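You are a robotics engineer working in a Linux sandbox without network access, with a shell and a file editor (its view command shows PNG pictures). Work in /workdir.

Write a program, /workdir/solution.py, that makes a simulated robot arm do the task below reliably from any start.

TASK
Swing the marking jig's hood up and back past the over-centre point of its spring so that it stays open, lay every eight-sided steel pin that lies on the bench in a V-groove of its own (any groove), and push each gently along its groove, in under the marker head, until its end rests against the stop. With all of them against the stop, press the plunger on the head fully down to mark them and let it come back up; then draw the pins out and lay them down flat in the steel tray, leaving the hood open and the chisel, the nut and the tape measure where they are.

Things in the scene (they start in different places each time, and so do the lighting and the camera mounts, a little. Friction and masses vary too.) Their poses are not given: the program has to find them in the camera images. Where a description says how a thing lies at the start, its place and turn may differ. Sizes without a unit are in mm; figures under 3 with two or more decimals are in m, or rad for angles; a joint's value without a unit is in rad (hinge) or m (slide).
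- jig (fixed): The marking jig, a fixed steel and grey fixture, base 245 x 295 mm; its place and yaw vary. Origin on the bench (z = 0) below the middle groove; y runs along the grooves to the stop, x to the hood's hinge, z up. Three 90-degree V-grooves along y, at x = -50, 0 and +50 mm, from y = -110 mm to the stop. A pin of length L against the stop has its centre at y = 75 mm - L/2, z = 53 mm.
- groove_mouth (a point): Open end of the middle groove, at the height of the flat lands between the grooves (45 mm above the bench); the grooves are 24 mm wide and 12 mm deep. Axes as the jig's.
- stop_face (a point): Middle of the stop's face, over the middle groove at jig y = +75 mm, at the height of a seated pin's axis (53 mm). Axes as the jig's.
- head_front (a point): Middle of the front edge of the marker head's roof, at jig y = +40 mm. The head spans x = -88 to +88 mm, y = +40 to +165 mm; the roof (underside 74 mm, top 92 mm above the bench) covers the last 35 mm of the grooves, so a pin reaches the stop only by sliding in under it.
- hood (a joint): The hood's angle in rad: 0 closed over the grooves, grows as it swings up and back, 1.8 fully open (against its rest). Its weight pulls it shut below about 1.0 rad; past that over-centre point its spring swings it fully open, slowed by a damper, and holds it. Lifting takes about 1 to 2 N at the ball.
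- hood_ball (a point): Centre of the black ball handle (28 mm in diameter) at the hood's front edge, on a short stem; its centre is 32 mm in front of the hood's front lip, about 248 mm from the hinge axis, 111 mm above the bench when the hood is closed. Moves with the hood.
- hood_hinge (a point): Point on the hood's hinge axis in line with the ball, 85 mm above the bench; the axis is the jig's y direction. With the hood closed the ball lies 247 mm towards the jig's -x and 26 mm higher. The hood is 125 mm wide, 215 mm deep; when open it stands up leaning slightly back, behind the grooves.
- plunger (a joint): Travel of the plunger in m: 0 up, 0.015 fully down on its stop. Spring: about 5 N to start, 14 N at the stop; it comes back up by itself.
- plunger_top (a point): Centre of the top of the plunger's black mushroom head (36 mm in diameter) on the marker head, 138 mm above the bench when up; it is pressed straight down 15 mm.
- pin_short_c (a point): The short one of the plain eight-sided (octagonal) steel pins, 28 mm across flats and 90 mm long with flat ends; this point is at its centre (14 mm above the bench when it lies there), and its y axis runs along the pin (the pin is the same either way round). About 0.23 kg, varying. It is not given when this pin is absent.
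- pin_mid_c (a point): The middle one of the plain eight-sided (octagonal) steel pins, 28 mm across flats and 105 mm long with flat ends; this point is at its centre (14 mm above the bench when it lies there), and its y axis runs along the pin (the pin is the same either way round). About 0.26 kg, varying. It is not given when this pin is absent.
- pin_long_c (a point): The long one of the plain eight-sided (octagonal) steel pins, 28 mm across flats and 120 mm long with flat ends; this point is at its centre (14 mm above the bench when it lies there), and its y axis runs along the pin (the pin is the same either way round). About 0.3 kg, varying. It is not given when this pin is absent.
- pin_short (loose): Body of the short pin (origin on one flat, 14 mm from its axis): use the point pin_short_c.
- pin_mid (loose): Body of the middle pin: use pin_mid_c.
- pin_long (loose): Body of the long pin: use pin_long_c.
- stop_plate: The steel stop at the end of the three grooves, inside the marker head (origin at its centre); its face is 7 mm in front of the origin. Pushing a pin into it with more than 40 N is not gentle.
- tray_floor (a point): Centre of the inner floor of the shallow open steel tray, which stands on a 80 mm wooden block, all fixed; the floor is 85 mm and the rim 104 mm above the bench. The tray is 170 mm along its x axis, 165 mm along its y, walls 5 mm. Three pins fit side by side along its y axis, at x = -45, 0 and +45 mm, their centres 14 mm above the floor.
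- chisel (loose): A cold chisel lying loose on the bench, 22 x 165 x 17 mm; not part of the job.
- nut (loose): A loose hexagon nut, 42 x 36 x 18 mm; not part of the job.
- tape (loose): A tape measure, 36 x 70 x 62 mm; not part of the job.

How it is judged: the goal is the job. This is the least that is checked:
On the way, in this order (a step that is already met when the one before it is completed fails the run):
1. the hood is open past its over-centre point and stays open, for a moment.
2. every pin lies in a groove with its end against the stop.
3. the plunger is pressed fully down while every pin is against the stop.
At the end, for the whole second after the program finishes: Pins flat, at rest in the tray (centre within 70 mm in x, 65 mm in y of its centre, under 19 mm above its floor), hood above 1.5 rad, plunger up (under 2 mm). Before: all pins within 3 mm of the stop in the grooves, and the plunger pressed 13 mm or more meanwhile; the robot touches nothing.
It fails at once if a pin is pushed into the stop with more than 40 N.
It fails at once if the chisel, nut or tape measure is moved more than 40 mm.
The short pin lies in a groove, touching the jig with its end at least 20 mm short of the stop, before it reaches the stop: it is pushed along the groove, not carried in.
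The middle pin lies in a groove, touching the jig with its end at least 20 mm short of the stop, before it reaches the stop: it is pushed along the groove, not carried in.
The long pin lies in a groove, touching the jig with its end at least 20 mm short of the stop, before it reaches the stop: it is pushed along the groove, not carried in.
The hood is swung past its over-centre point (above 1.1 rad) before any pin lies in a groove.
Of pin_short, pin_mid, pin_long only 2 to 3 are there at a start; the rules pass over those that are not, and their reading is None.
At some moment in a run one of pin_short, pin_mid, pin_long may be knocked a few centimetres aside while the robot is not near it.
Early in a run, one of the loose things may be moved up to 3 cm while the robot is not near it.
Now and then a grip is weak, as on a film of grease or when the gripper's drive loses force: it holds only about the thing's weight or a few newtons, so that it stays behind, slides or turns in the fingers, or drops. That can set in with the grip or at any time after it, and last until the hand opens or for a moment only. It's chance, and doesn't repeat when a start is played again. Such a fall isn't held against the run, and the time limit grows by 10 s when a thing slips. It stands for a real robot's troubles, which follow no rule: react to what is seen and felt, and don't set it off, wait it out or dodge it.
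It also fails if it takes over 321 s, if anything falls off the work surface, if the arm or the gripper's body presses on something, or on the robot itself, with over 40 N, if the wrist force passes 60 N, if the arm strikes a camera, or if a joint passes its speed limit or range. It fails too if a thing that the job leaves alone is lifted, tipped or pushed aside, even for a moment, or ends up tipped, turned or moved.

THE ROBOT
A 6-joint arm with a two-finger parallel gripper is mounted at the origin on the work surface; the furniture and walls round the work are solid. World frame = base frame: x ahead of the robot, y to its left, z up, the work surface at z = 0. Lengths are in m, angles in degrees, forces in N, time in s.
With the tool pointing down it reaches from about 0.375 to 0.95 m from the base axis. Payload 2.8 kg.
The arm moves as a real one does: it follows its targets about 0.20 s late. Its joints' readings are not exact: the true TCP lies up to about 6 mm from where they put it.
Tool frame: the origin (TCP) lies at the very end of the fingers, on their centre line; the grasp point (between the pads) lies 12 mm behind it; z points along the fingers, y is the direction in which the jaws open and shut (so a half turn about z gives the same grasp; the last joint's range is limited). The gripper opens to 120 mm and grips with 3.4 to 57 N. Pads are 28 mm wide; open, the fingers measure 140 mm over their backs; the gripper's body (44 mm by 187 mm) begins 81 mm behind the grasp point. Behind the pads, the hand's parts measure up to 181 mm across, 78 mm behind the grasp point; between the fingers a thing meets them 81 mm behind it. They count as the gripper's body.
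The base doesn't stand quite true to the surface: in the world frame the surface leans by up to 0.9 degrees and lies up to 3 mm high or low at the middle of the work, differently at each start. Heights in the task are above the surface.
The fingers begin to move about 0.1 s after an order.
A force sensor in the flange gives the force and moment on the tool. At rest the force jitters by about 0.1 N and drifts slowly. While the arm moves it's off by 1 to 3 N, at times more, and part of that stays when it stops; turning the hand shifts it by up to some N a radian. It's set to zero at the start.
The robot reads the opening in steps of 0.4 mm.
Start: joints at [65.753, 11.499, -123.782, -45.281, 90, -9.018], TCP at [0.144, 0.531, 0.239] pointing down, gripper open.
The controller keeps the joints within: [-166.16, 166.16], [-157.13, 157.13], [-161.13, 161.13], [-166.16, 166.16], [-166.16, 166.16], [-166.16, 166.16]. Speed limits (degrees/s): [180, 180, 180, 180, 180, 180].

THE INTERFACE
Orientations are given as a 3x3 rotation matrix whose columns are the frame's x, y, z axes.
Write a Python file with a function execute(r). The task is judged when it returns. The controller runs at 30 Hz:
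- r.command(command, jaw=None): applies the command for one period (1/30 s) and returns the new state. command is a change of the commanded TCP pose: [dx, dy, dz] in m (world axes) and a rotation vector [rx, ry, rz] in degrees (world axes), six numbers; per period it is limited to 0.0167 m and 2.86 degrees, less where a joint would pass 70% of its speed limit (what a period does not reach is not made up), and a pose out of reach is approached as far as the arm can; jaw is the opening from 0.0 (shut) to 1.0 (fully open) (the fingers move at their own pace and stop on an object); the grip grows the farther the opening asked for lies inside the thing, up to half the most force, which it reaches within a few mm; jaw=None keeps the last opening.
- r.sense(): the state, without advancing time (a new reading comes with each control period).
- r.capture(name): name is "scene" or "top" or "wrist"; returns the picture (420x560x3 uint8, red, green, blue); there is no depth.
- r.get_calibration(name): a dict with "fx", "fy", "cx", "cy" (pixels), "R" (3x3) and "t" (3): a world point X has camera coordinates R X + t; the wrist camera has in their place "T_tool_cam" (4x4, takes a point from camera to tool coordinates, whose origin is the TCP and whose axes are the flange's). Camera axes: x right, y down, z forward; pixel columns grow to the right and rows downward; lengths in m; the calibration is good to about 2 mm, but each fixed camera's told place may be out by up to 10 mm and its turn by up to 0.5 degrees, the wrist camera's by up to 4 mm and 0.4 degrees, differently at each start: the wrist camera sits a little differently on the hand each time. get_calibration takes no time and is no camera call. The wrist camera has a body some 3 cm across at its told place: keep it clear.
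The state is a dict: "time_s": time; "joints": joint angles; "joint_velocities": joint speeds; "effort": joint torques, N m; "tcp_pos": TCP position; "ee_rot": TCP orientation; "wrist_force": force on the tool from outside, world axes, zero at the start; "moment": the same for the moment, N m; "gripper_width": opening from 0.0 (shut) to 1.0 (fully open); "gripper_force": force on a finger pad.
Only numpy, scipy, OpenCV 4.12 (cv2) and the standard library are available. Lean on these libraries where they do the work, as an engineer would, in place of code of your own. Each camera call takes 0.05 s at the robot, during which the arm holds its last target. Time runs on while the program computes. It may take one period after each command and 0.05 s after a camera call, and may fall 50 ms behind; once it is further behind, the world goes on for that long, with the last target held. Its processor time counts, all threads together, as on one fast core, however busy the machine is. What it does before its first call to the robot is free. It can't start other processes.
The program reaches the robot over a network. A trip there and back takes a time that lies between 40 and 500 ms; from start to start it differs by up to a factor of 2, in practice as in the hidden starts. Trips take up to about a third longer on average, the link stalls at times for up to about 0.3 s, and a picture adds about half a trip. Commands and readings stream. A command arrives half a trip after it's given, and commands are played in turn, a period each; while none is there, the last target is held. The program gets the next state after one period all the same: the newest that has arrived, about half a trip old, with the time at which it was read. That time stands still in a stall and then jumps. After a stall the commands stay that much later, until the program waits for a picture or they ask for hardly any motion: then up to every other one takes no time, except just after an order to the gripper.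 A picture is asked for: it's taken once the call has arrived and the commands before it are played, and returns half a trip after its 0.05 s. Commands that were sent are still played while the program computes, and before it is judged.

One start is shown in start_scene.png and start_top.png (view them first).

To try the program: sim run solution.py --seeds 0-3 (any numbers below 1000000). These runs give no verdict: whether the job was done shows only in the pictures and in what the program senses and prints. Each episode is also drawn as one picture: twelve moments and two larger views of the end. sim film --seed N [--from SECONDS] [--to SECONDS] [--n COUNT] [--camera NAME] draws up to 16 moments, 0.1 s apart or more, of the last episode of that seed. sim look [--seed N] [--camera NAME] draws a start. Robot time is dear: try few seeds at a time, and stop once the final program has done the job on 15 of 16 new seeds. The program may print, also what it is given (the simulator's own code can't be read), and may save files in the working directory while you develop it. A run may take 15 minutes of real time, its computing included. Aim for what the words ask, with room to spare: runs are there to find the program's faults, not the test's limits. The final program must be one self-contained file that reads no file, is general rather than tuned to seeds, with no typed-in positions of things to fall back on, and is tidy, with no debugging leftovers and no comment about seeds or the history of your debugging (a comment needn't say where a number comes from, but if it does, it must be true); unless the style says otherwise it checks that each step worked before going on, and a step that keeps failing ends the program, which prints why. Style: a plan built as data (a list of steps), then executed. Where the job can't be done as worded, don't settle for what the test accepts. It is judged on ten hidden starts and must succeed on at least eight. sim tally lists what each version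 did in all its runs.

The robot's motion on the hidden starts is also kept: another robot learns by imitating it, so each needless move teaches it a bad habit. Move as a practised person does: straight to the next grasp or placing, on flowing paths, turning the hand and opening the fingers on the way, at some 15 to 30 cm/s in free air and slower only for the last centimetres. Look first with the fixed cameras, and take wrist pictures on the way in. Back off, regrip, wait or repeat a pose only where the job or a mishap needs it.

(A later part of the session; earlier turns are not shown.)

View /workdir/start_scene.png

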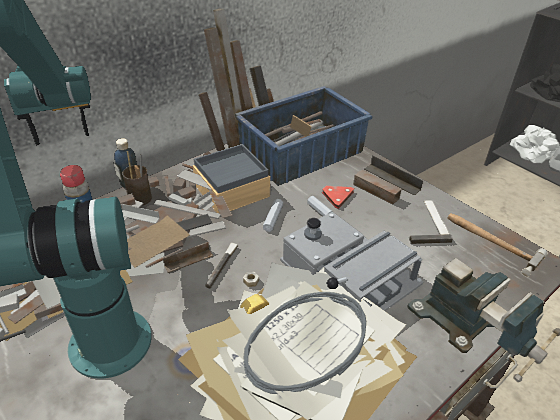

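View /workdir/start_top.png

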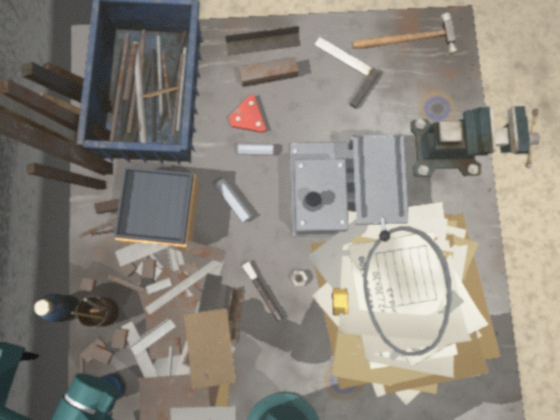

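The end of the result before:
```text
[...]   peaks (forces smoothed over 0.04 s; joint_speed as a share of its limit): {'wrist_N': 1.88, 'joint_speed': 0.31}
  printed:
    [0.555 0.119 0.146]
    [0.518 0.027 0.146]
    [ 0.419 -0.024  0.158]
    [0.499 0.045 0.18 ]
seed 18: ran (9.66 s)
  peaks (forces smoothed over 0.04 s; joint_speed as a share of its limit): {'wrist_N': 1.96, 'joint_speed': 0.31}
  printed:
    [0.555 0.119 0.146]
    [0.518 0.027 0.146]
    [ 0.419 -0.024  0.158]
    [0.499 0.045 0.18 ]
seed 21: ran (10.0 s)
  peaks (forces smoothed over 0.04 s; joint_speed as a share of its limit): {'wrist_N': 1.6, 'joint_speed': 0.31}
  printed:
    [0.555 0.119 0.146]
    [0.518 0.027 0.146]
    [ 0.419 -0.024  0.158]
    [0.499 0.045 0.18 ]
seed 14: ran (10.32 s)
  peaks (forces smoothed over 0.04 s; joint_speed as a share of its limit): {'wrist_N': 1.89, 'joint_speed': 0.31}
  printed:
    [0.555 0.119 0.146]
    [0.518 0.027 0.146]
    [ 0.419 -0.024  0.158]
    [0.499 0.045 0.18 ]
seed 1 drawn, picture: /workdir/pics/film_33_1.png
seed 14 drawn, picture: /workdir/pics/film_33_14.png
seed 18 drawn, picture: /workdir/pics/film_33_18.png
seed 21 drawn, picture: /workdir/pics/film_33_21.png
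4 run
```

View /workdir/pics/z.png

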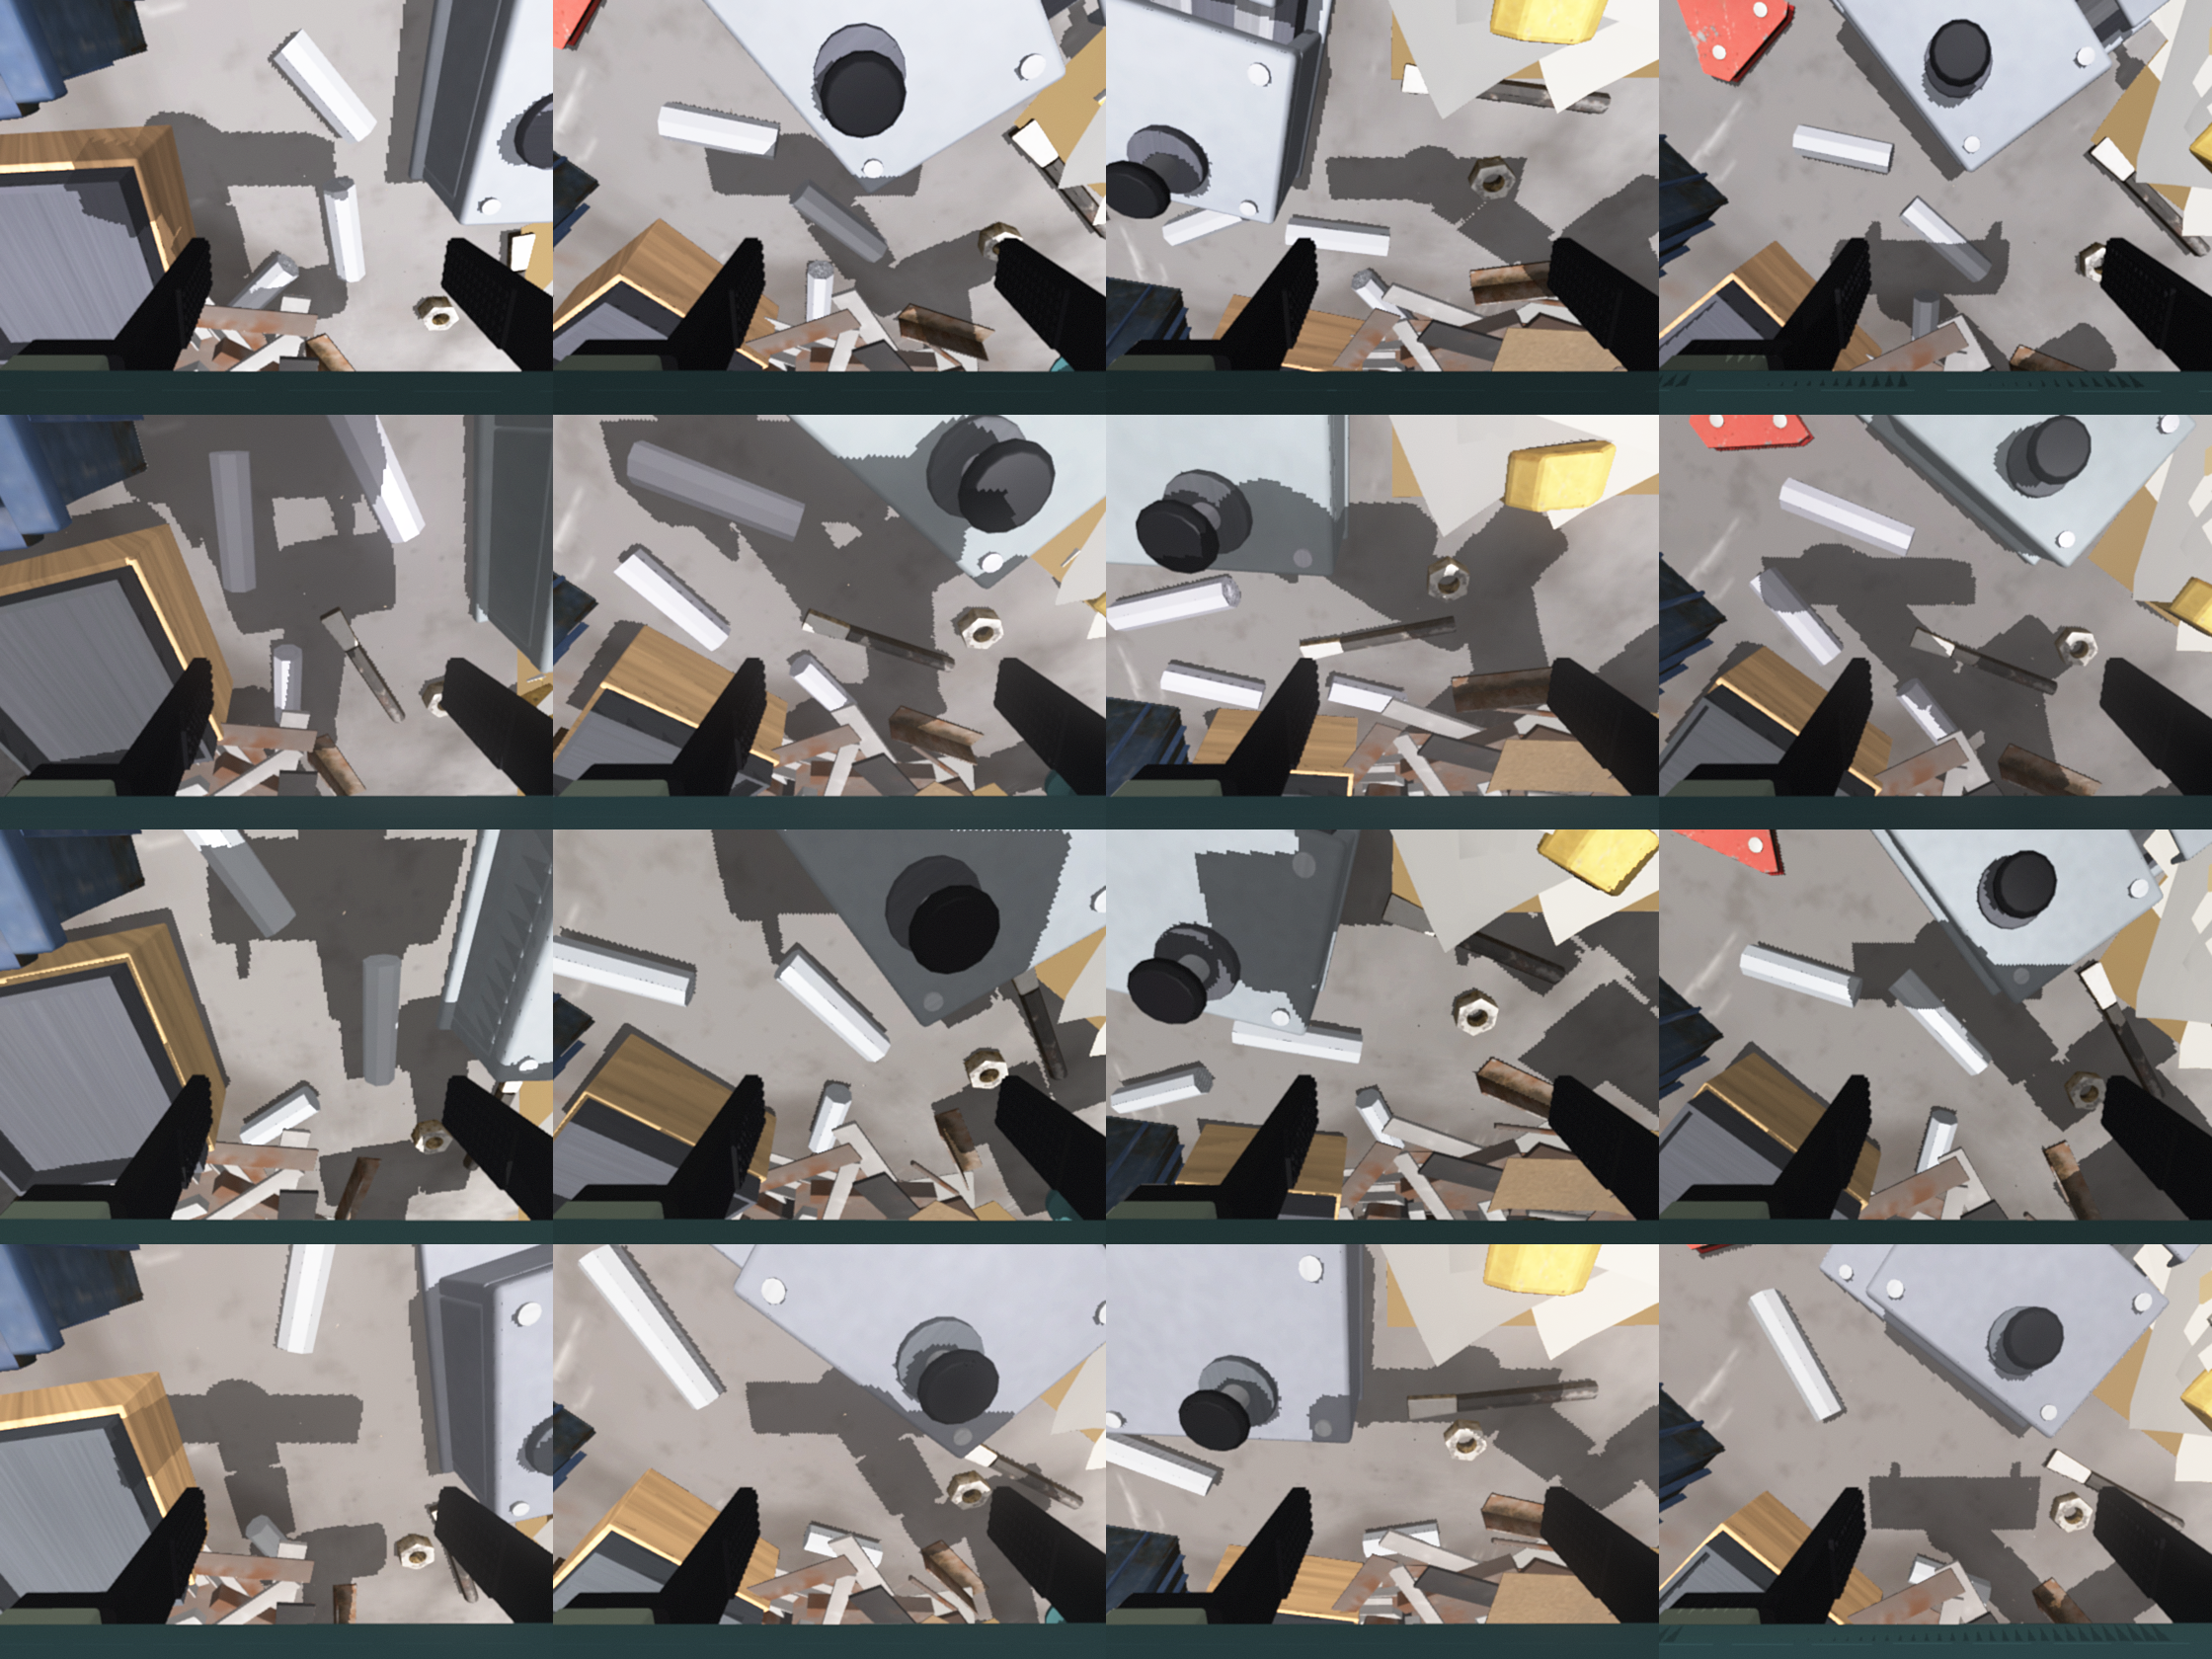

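```bash
cd /workdir/dev; python3 - <<'E'
from util import *
import glob
ims=[]
for f in sorted(glob.glob('../data/x3_*')):
    log,pics=pickle.load(open(f,'rb'))
    for p in (pics[1],pics[3],pics[4]):
        im=p[1]; im=im[120:300,150:390] if p[0]=='scene' else im[150:390,120:440]
        im=cv2.resize(im,(640,480),interpolation=cv2.INTER_CUBIC)
        L=np.log(cv2.GaussianBlur(im.astype('f4'),(0,0),2)+4); m=L.mean(2,keepdims=True)
        c=L-m; c-=np.median(c.reshape(-1,3),0)
        ims.append(np.clip(128+c*1800,0,255).astype('u1'))
save('z',grid(ims,3))
print(pics[3][1][60:70,285:330:4])
print(pics[3][1][20:40,200:220,1].std())
E
```

View /workdir/pics/z.png

```text
[[[119 113 111]
  [223 224 225]
  [221 221 223]
  [220 220 221]
  [249 249 249]
  [248 248 248]
  [248 248 249]
  [248 248 249]
  [234 234 236]
  [231 231 233]
  [231 231 233]
  [192 184 180]]

 [[129 123 121]
  [223 222 224]
  [220 220 222]
  [220 220 222]
  [249 249 249]
  [248 248 249]
  [249 248 249]
  [248 248 249]
  [233 233 234]
  [232 231 233]
  [233 232 233]
  [194 185 180]]

 [[125 121 119]
  [223 223 224]
  [221 221 222]
  [222 221 223]
  [249 249 249]
  [248 248 248]
  [248 248 248]
  [248 248 249]
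  [232 232 233]
  [232 231 232]
  [231 230 231]
  [194 185 180]]

 [[122 117 116]
  [222 222 223]
  [221 221 223]
  [223 222 223]
  [248 248 248]
  [248 248 249]
  [248 248 248]
  [248 248 248]
  [231 231 232]
  [232 231 232]
  [228 226 228]
  [194 185 182]]

 [[119 115 113]
  [222 222 223]
  [221 221 222]
  [223 223 224]
  [248 248 249]
  [248 248 249]
  [248 248 249]
  [248 248 249]
  [231 230 232]
  [232 231 232]
  [227 224 226]
  [195 186 183]]

 [[123 118 118]
  [221 221 222]
  [221 220 223]
  [223 223 224]
  [248 248 248]
  [248 248 248]
  [248 247 248]
  [249 249 249]
  [231 231 231]
  [232 231 232]
  [224 222 223]
  [197 188 183]]

 [[124 120 119]
  [221 221 222]
  [221 221 222]
  [225 224 225]
  [248 248 249]
  [248 248 248]
  [248 248 249]
  [248 248 249]
  [232 231 232]
  [233 232 233]
  [218 215 215]
  [195 185 182]]

 [[128 126 124]
  [221 220 222]
  [219 219 221]
  [227 226 227]
  [248 248 249]
  [248 248 249]
  [248 247 248]
  [248 248 249]
  [232 232 233]
  [232 232 233]
  [211 206 205]
  [195 186 183]]

 [[134 132 131]
  [221 220 222]
  [222 222 223]
  [227 227 227]
  [248 248 248]
  [248 248 248]
  [248 248 249]
  [248 248 249]
  [231 231 232]
  [232 232 233]
  [208 202 200]
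  [194 185 181]]

 [[142 139 139]
  [221 221 223]
  [220 220 221]
  [230 230 231]
  [248 248 249]
  [248 248 248]
  [248 248 248]
  [248 248 249]
  [232 232 233]
  [232 231 232]
  [205 198 196]
  [193 185 181]]]
0.9861541461658009
```

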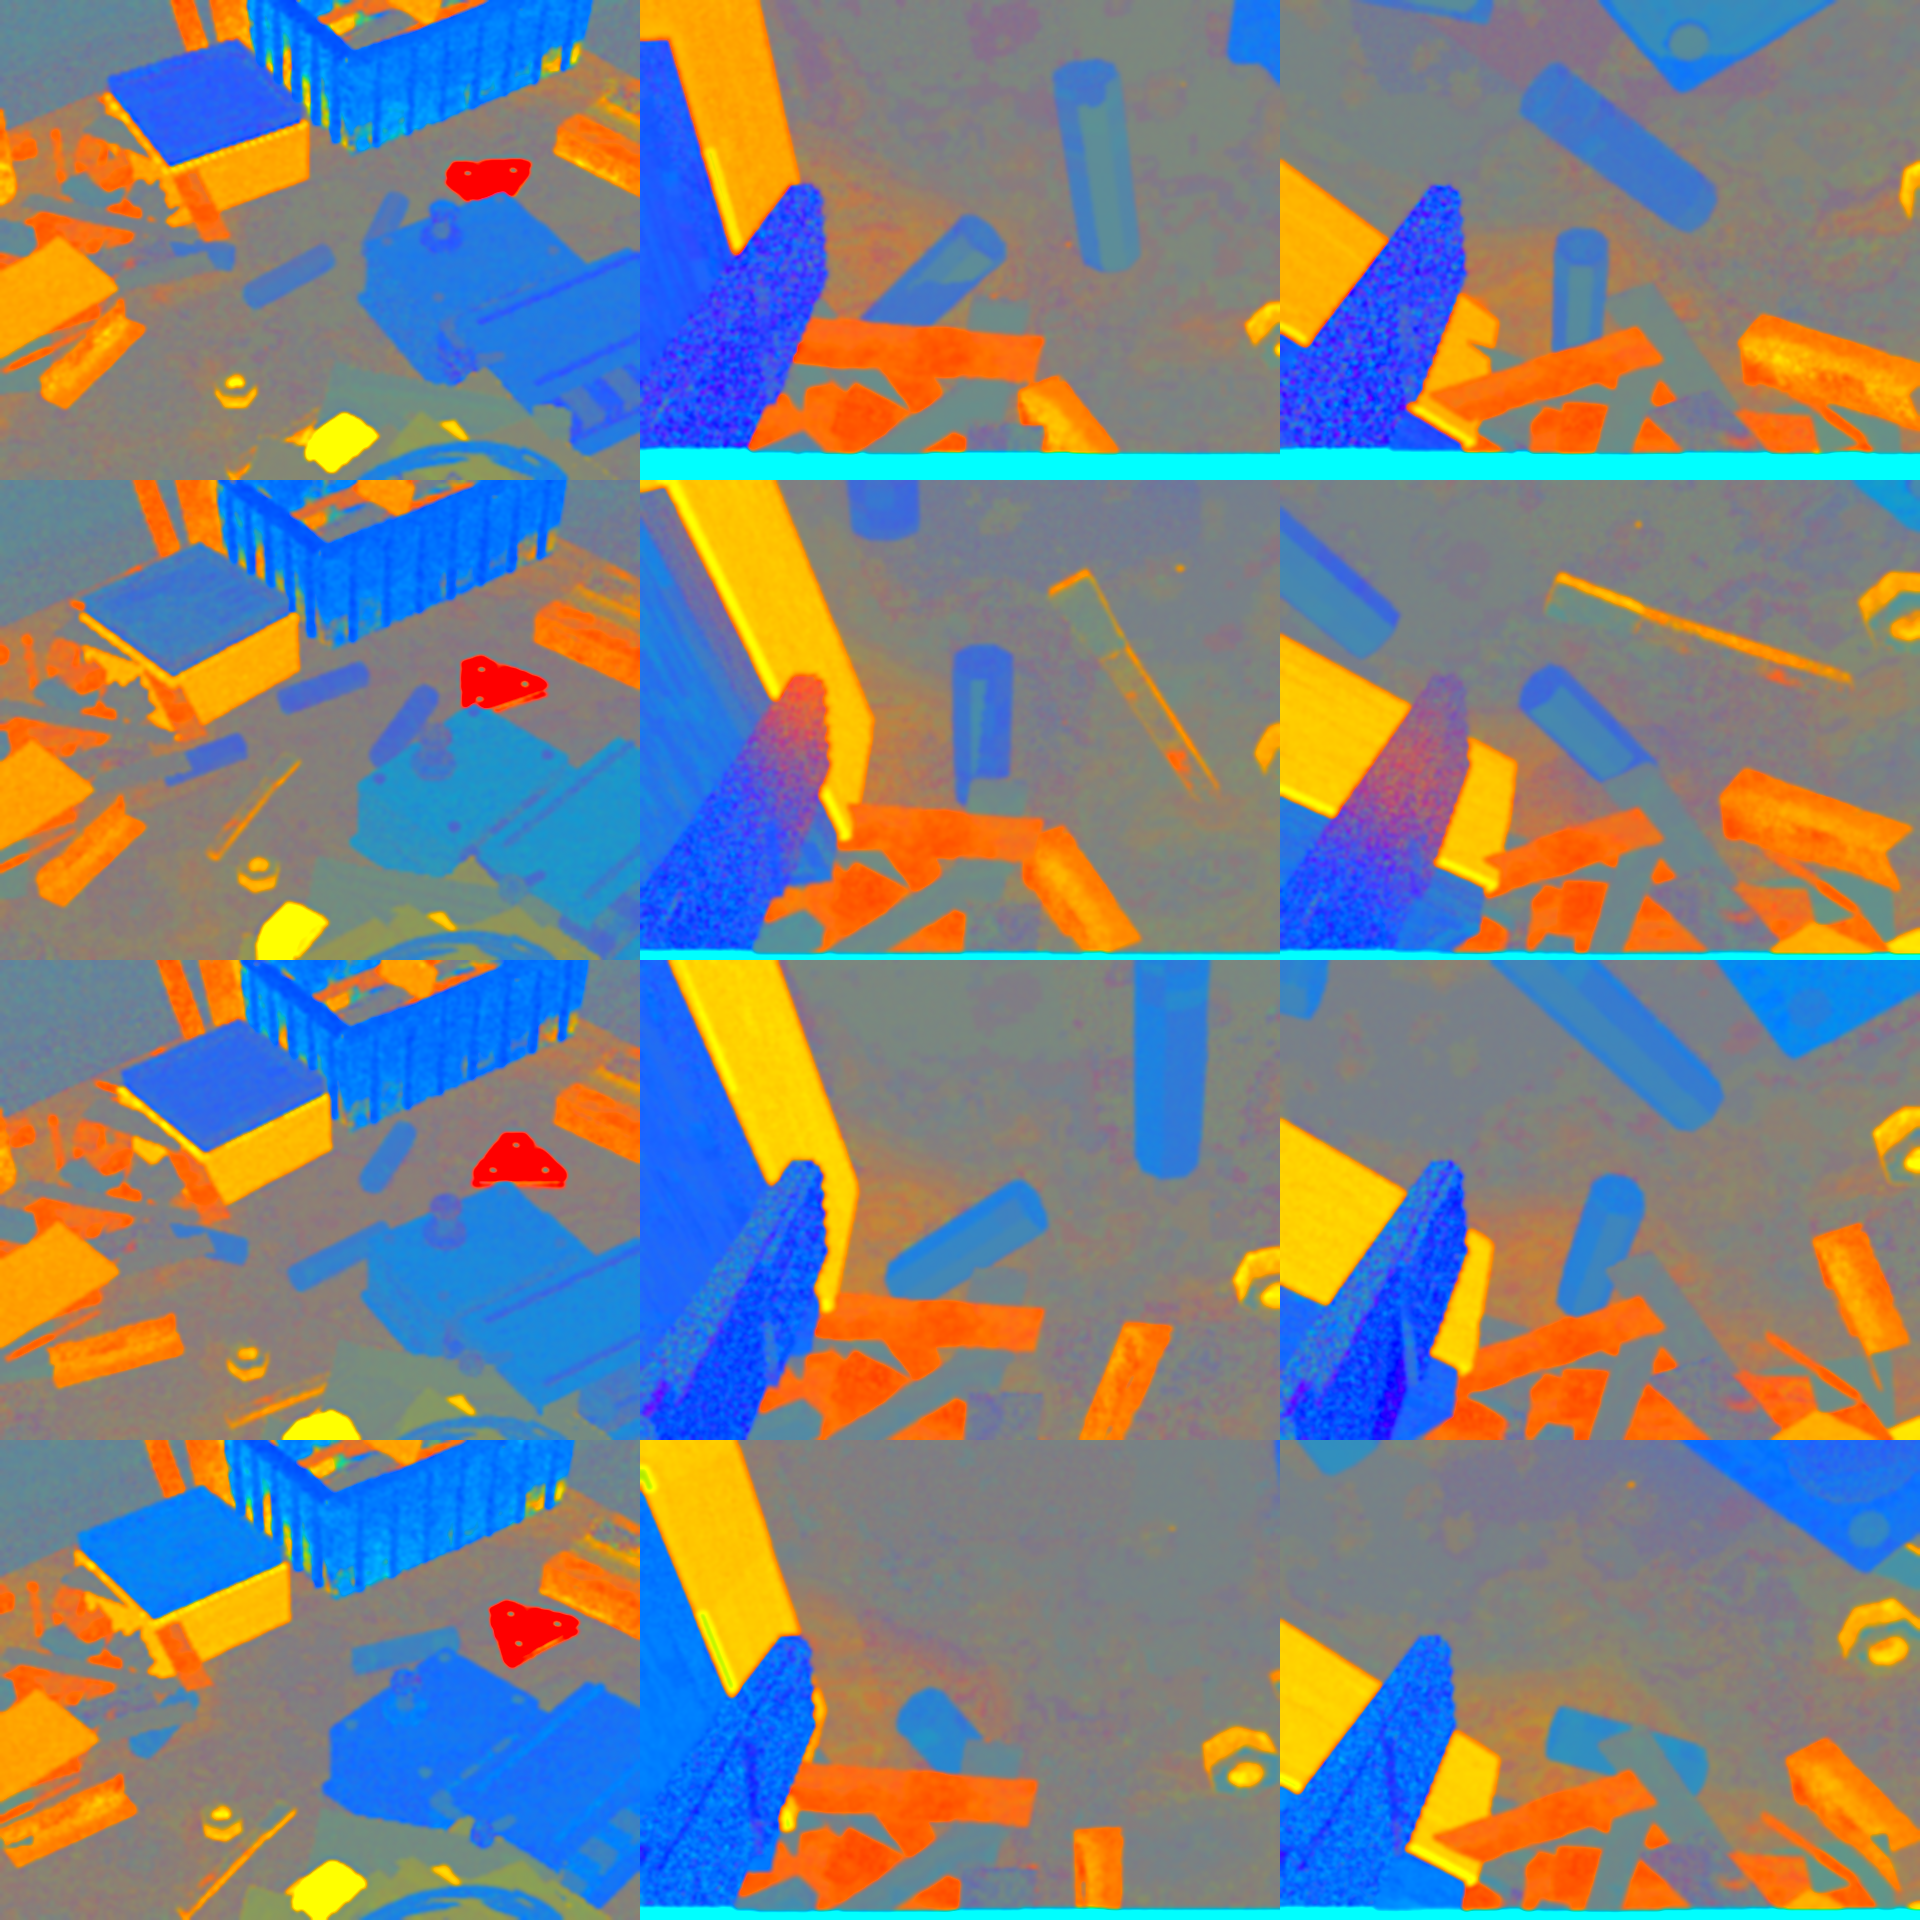

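```bash
cd /workdir/dev; python3 - <<'E'
from util import *
import glob
ims=[]
for i in range(24):
    d=load(i)
    for n in ('top','scene'):
        L=np.log(cv2.GaussianBlur(d[n].astype('f4'),(0,0),1)+2); c=L[...,2]-L[...,0]
        o=ortho(c,d['c'+n],.28,.8,-.08,.32,.018,.0016); o-=np.median(o)
        im=cv2.applyColorMap(np.clip(80+o*1300,0,255).astype('u1'),cv2.COLORMAP_TURBO)[...,::-1].copy(); cv2.putText(im,str(i),(5,25),0,.8,(255,255,255),2); ims.append(im)
save('z',grid(ims,8))
# tone curve
for f in sorted(glob.glob('../data/x3_*'))[:4]:
    log,pics=pickle.load(open(f,'rb'))
    P=[]
    for p in pics[3:]:
        im=cv2.blur(p[1].astype('f4'),(3,3)); sd=cv2.blur(im[...,1]**2,(5,5))-cv2.blur(im[...,1],(5,5))**2
        c=(im[...,2]-im[...,0])
        P.append(im[(sd<4)&(c<-1)&(c>-0.12*im[...,1])])
    P=np.vstack(P)
    print([ (g,round(float(np.median(np.log(P[m,0]/P[m,2]))),3)) for g in range(60,255,15) if (m:=abs(P[:,1]-g)<7).sum()>200])
E
```

View /workdir/pics/z.png

```text
[(60, 0.026), (75, 0.04), (90, 0.03), (105, 0.024), (120, 0.092), (135, 0.072), (150, 0.05), (165, 0.033), (180, 0.027), (195, 0.024), (210, 0.022), (225, 0.01), (240, 0.02)]
[(60, 0.058), (75, 0.048), (90, 0.041), (105, 0.105), (120, 0.087), (135, 0.07), (150, 0.048), (165, 0.045), (180, 0.042), (195, 0.033), (210, 0.025), (225, 0.039), (240, 0.027)]
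[(60, 0.066), (75, 0.06), (90, 0.06), (120, 0.102), (135, 0.092), (150, 0.066), (165, 0.057), (180, 0.058), (195, 0.043), (210, 0.048), (225, 0.042), (240, 0.043)]
[(75, 0.087), (90, 0.082), (105, 0.082), (135, 0.113), (150, 0.099), (165, 0.081), (180, 0.077), (195, 0.068), (210, 0.06), (225, 0.055), (240, 0.046)]
```

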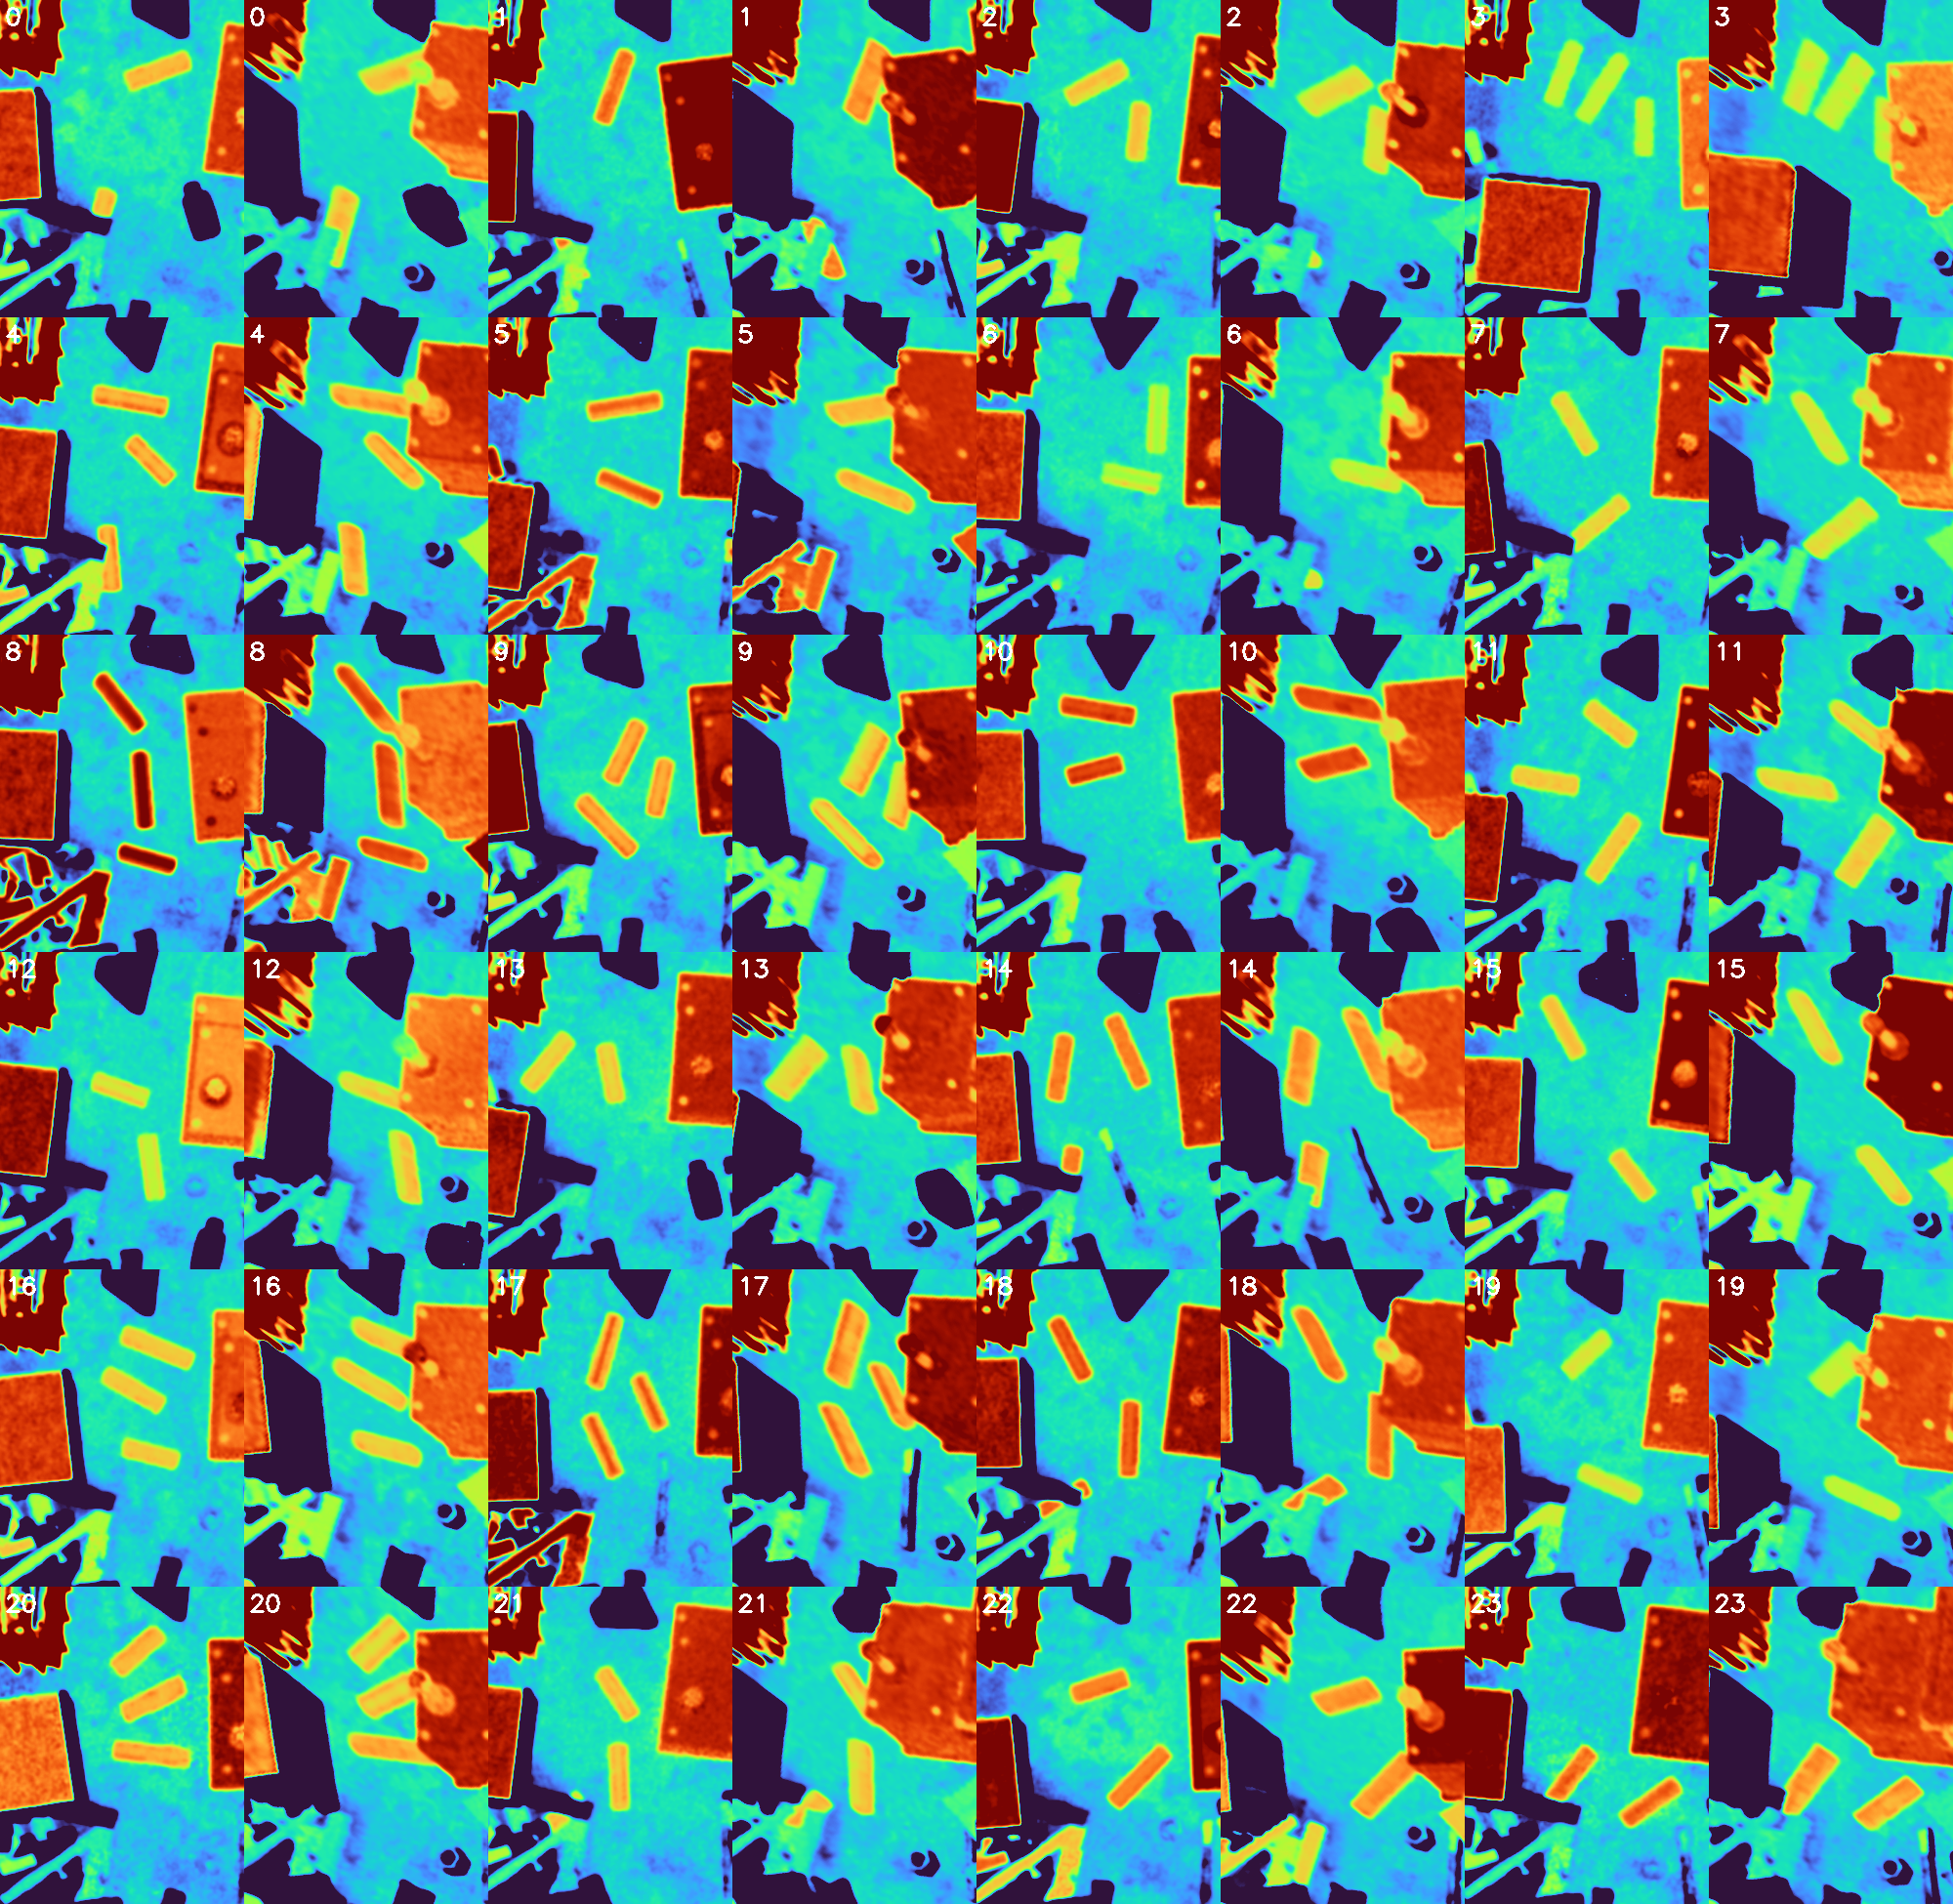

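```bash
cd /workdir; cat dev/xlib.py > dev/x3.py; cat >> dev/x3.py <<'E'
def execute(r):
    a=A(r); a.pic('top',0); a.pic('scene',0); a.pic(w=0)
    T=np.array([0.39,0.17,0.014]); a.move([.5,.1,.2],down(-10,-20),v=.3)
    for az,el,d,pitch in ((-15,54,.34,-30),(-15,62,.34,-45),(-35,62,.32,-45),(-20,68,.36,-55)):
        R=down(az,pitch); h=np.array([np.cos(np.radians(az)),np.sin(np.radians(az)),0])
        cam=T+d*(h*np.sin(np.radians(el))+np.array([0,0,1])*np.cos(np.radians(el)))
        p=cam-R@[.078,-.025,-.162]; p[2]=max(p[2],.115)
        a.move(p,R,v=.25); a.pic(w=.5); print(p.round(3),a.s['joints'].round(0),a.s['wrist_force'].round(1))
    a.dump('x4_%d'%(time.time()*100))
E
sim run dev/x3.py --seeds 1,2,6,5; cd dev; python3 - <<'E'
from util import *
import glob
ims=[]
for f in sorted(glob.glob('../data/x4_*')):
    log,pics=pickle.load(open(f,'rb')); ims+=[p[1] for p in pics[3:]]
save('z',grid(ims,4))
E
```

View /workdir/pics/z.png

```text
seed 1: ran (9.07 s)
  peaks (forces smoothed over 0.04 s; joint_speed as a share of its limit): {'wrist_N': 2.33, 'joint_speed': 0.49}
  printed:
    [0.506 0.113 0.115] [  -0.   29. -110.  -20.   97.   13.] [-2.7  1.2  0.8]
    [0.51  0.112 0.115] [ -1.  37. -95.   3.  99.  10.] [-2.1 -0.   1.2]
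    [0.468 0.085 0.115] [  -9.   30. -108.   -6.  108.   19.] [-3.3  1.3  1.2]
    [0.528 0.093 0.12 ] [ -5.  43. -82.  18. 103.   9.] [-2.7  0.1  1. ]
seed 2: ran (8.44 s)
  peaks (forces smoothed over 0.04 s; joint_speed as a share of its limit): {'wrist_N': 2.02, 'joint_speed': 0.49}
  printed:
    [0.506 0.113 0.115] [  -0.   29. -110.  -20.   97.   13.] [-1.3 -1.5  0.6]
    [0.51  0.112 0.115] [ -1.  37. -95.   3.  99.  10.] [-1.  -0.8  0.8]
    [0.468 0.085 0.115] [  -9.   30. -109.   -6.  108.   19.] [-1.3 -0.6  0.3]
    [0.528 0.093 0.12 ] [ -5.  43. -82.  18. 103.   9.] [-1.7 -0.7 -0. ]
seed 6: ran (8.62 s)
  peaks (forces smoothed over 0.04 s; joint_speed as a share of its limit): {'wrist_N': 2.34, 'joint_speed': 0.49}
  printed:
    [0.506 0.113 0.115] [  -0.   29. -110.  -20.   97.   13.] [ 0.7 -3.7 -0.8]
    [0.51  0.112 0.115] [ -1.  37. -95.   3.  99.  10.] [-0.8 -3.2 -1.2]
    [0.468 0.085 0.115] [  -9.   30. -109.   -6.  108.   19.] [-0.1 -3.5 -1.1]
    [0.528 0.093 0.12 ] [ -5.  43. -82.  18. 103.   9.] [-1.6 -2.9 -0.9]
seed 5: ran (8.52 s)
  peaks (forces smoothed over 0.04 s; joint_speed as a share of its limit): {'wrist_N': 2.32, 'joint_speed': 0.49}
  printed:
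    [0.506 0.113 0.115] [  -0.   29. -110.  -20.   97.   13.] [ 4.3 -1.7 -1.5]
    [0.51  0.112 0.115] [ -1.  37. -95.   3.  99.  10.] [ 5.5 -2.1 -1.2]
    [0.468 0.085 0.115] [  -9.   30. -109.   -6.  108.   19.] [ 4.9 -3.4 -1. ]
    [0.528 0.093 0.12 ] [ -5.  43. -82.  18. 103.   9.] [ 4.8 -1.8 -2.7]
seed 1 drawn, picture: /workdir/pics/film_37_1.png
seed 2 drawn, picture: /workdir/pics/film_37_2.png
seed 5 drawn, picture: /workdir/pics/film_37_5.png
seed 6 drawn, picture: /workdir/pics/film_37_6.png
4 run
```

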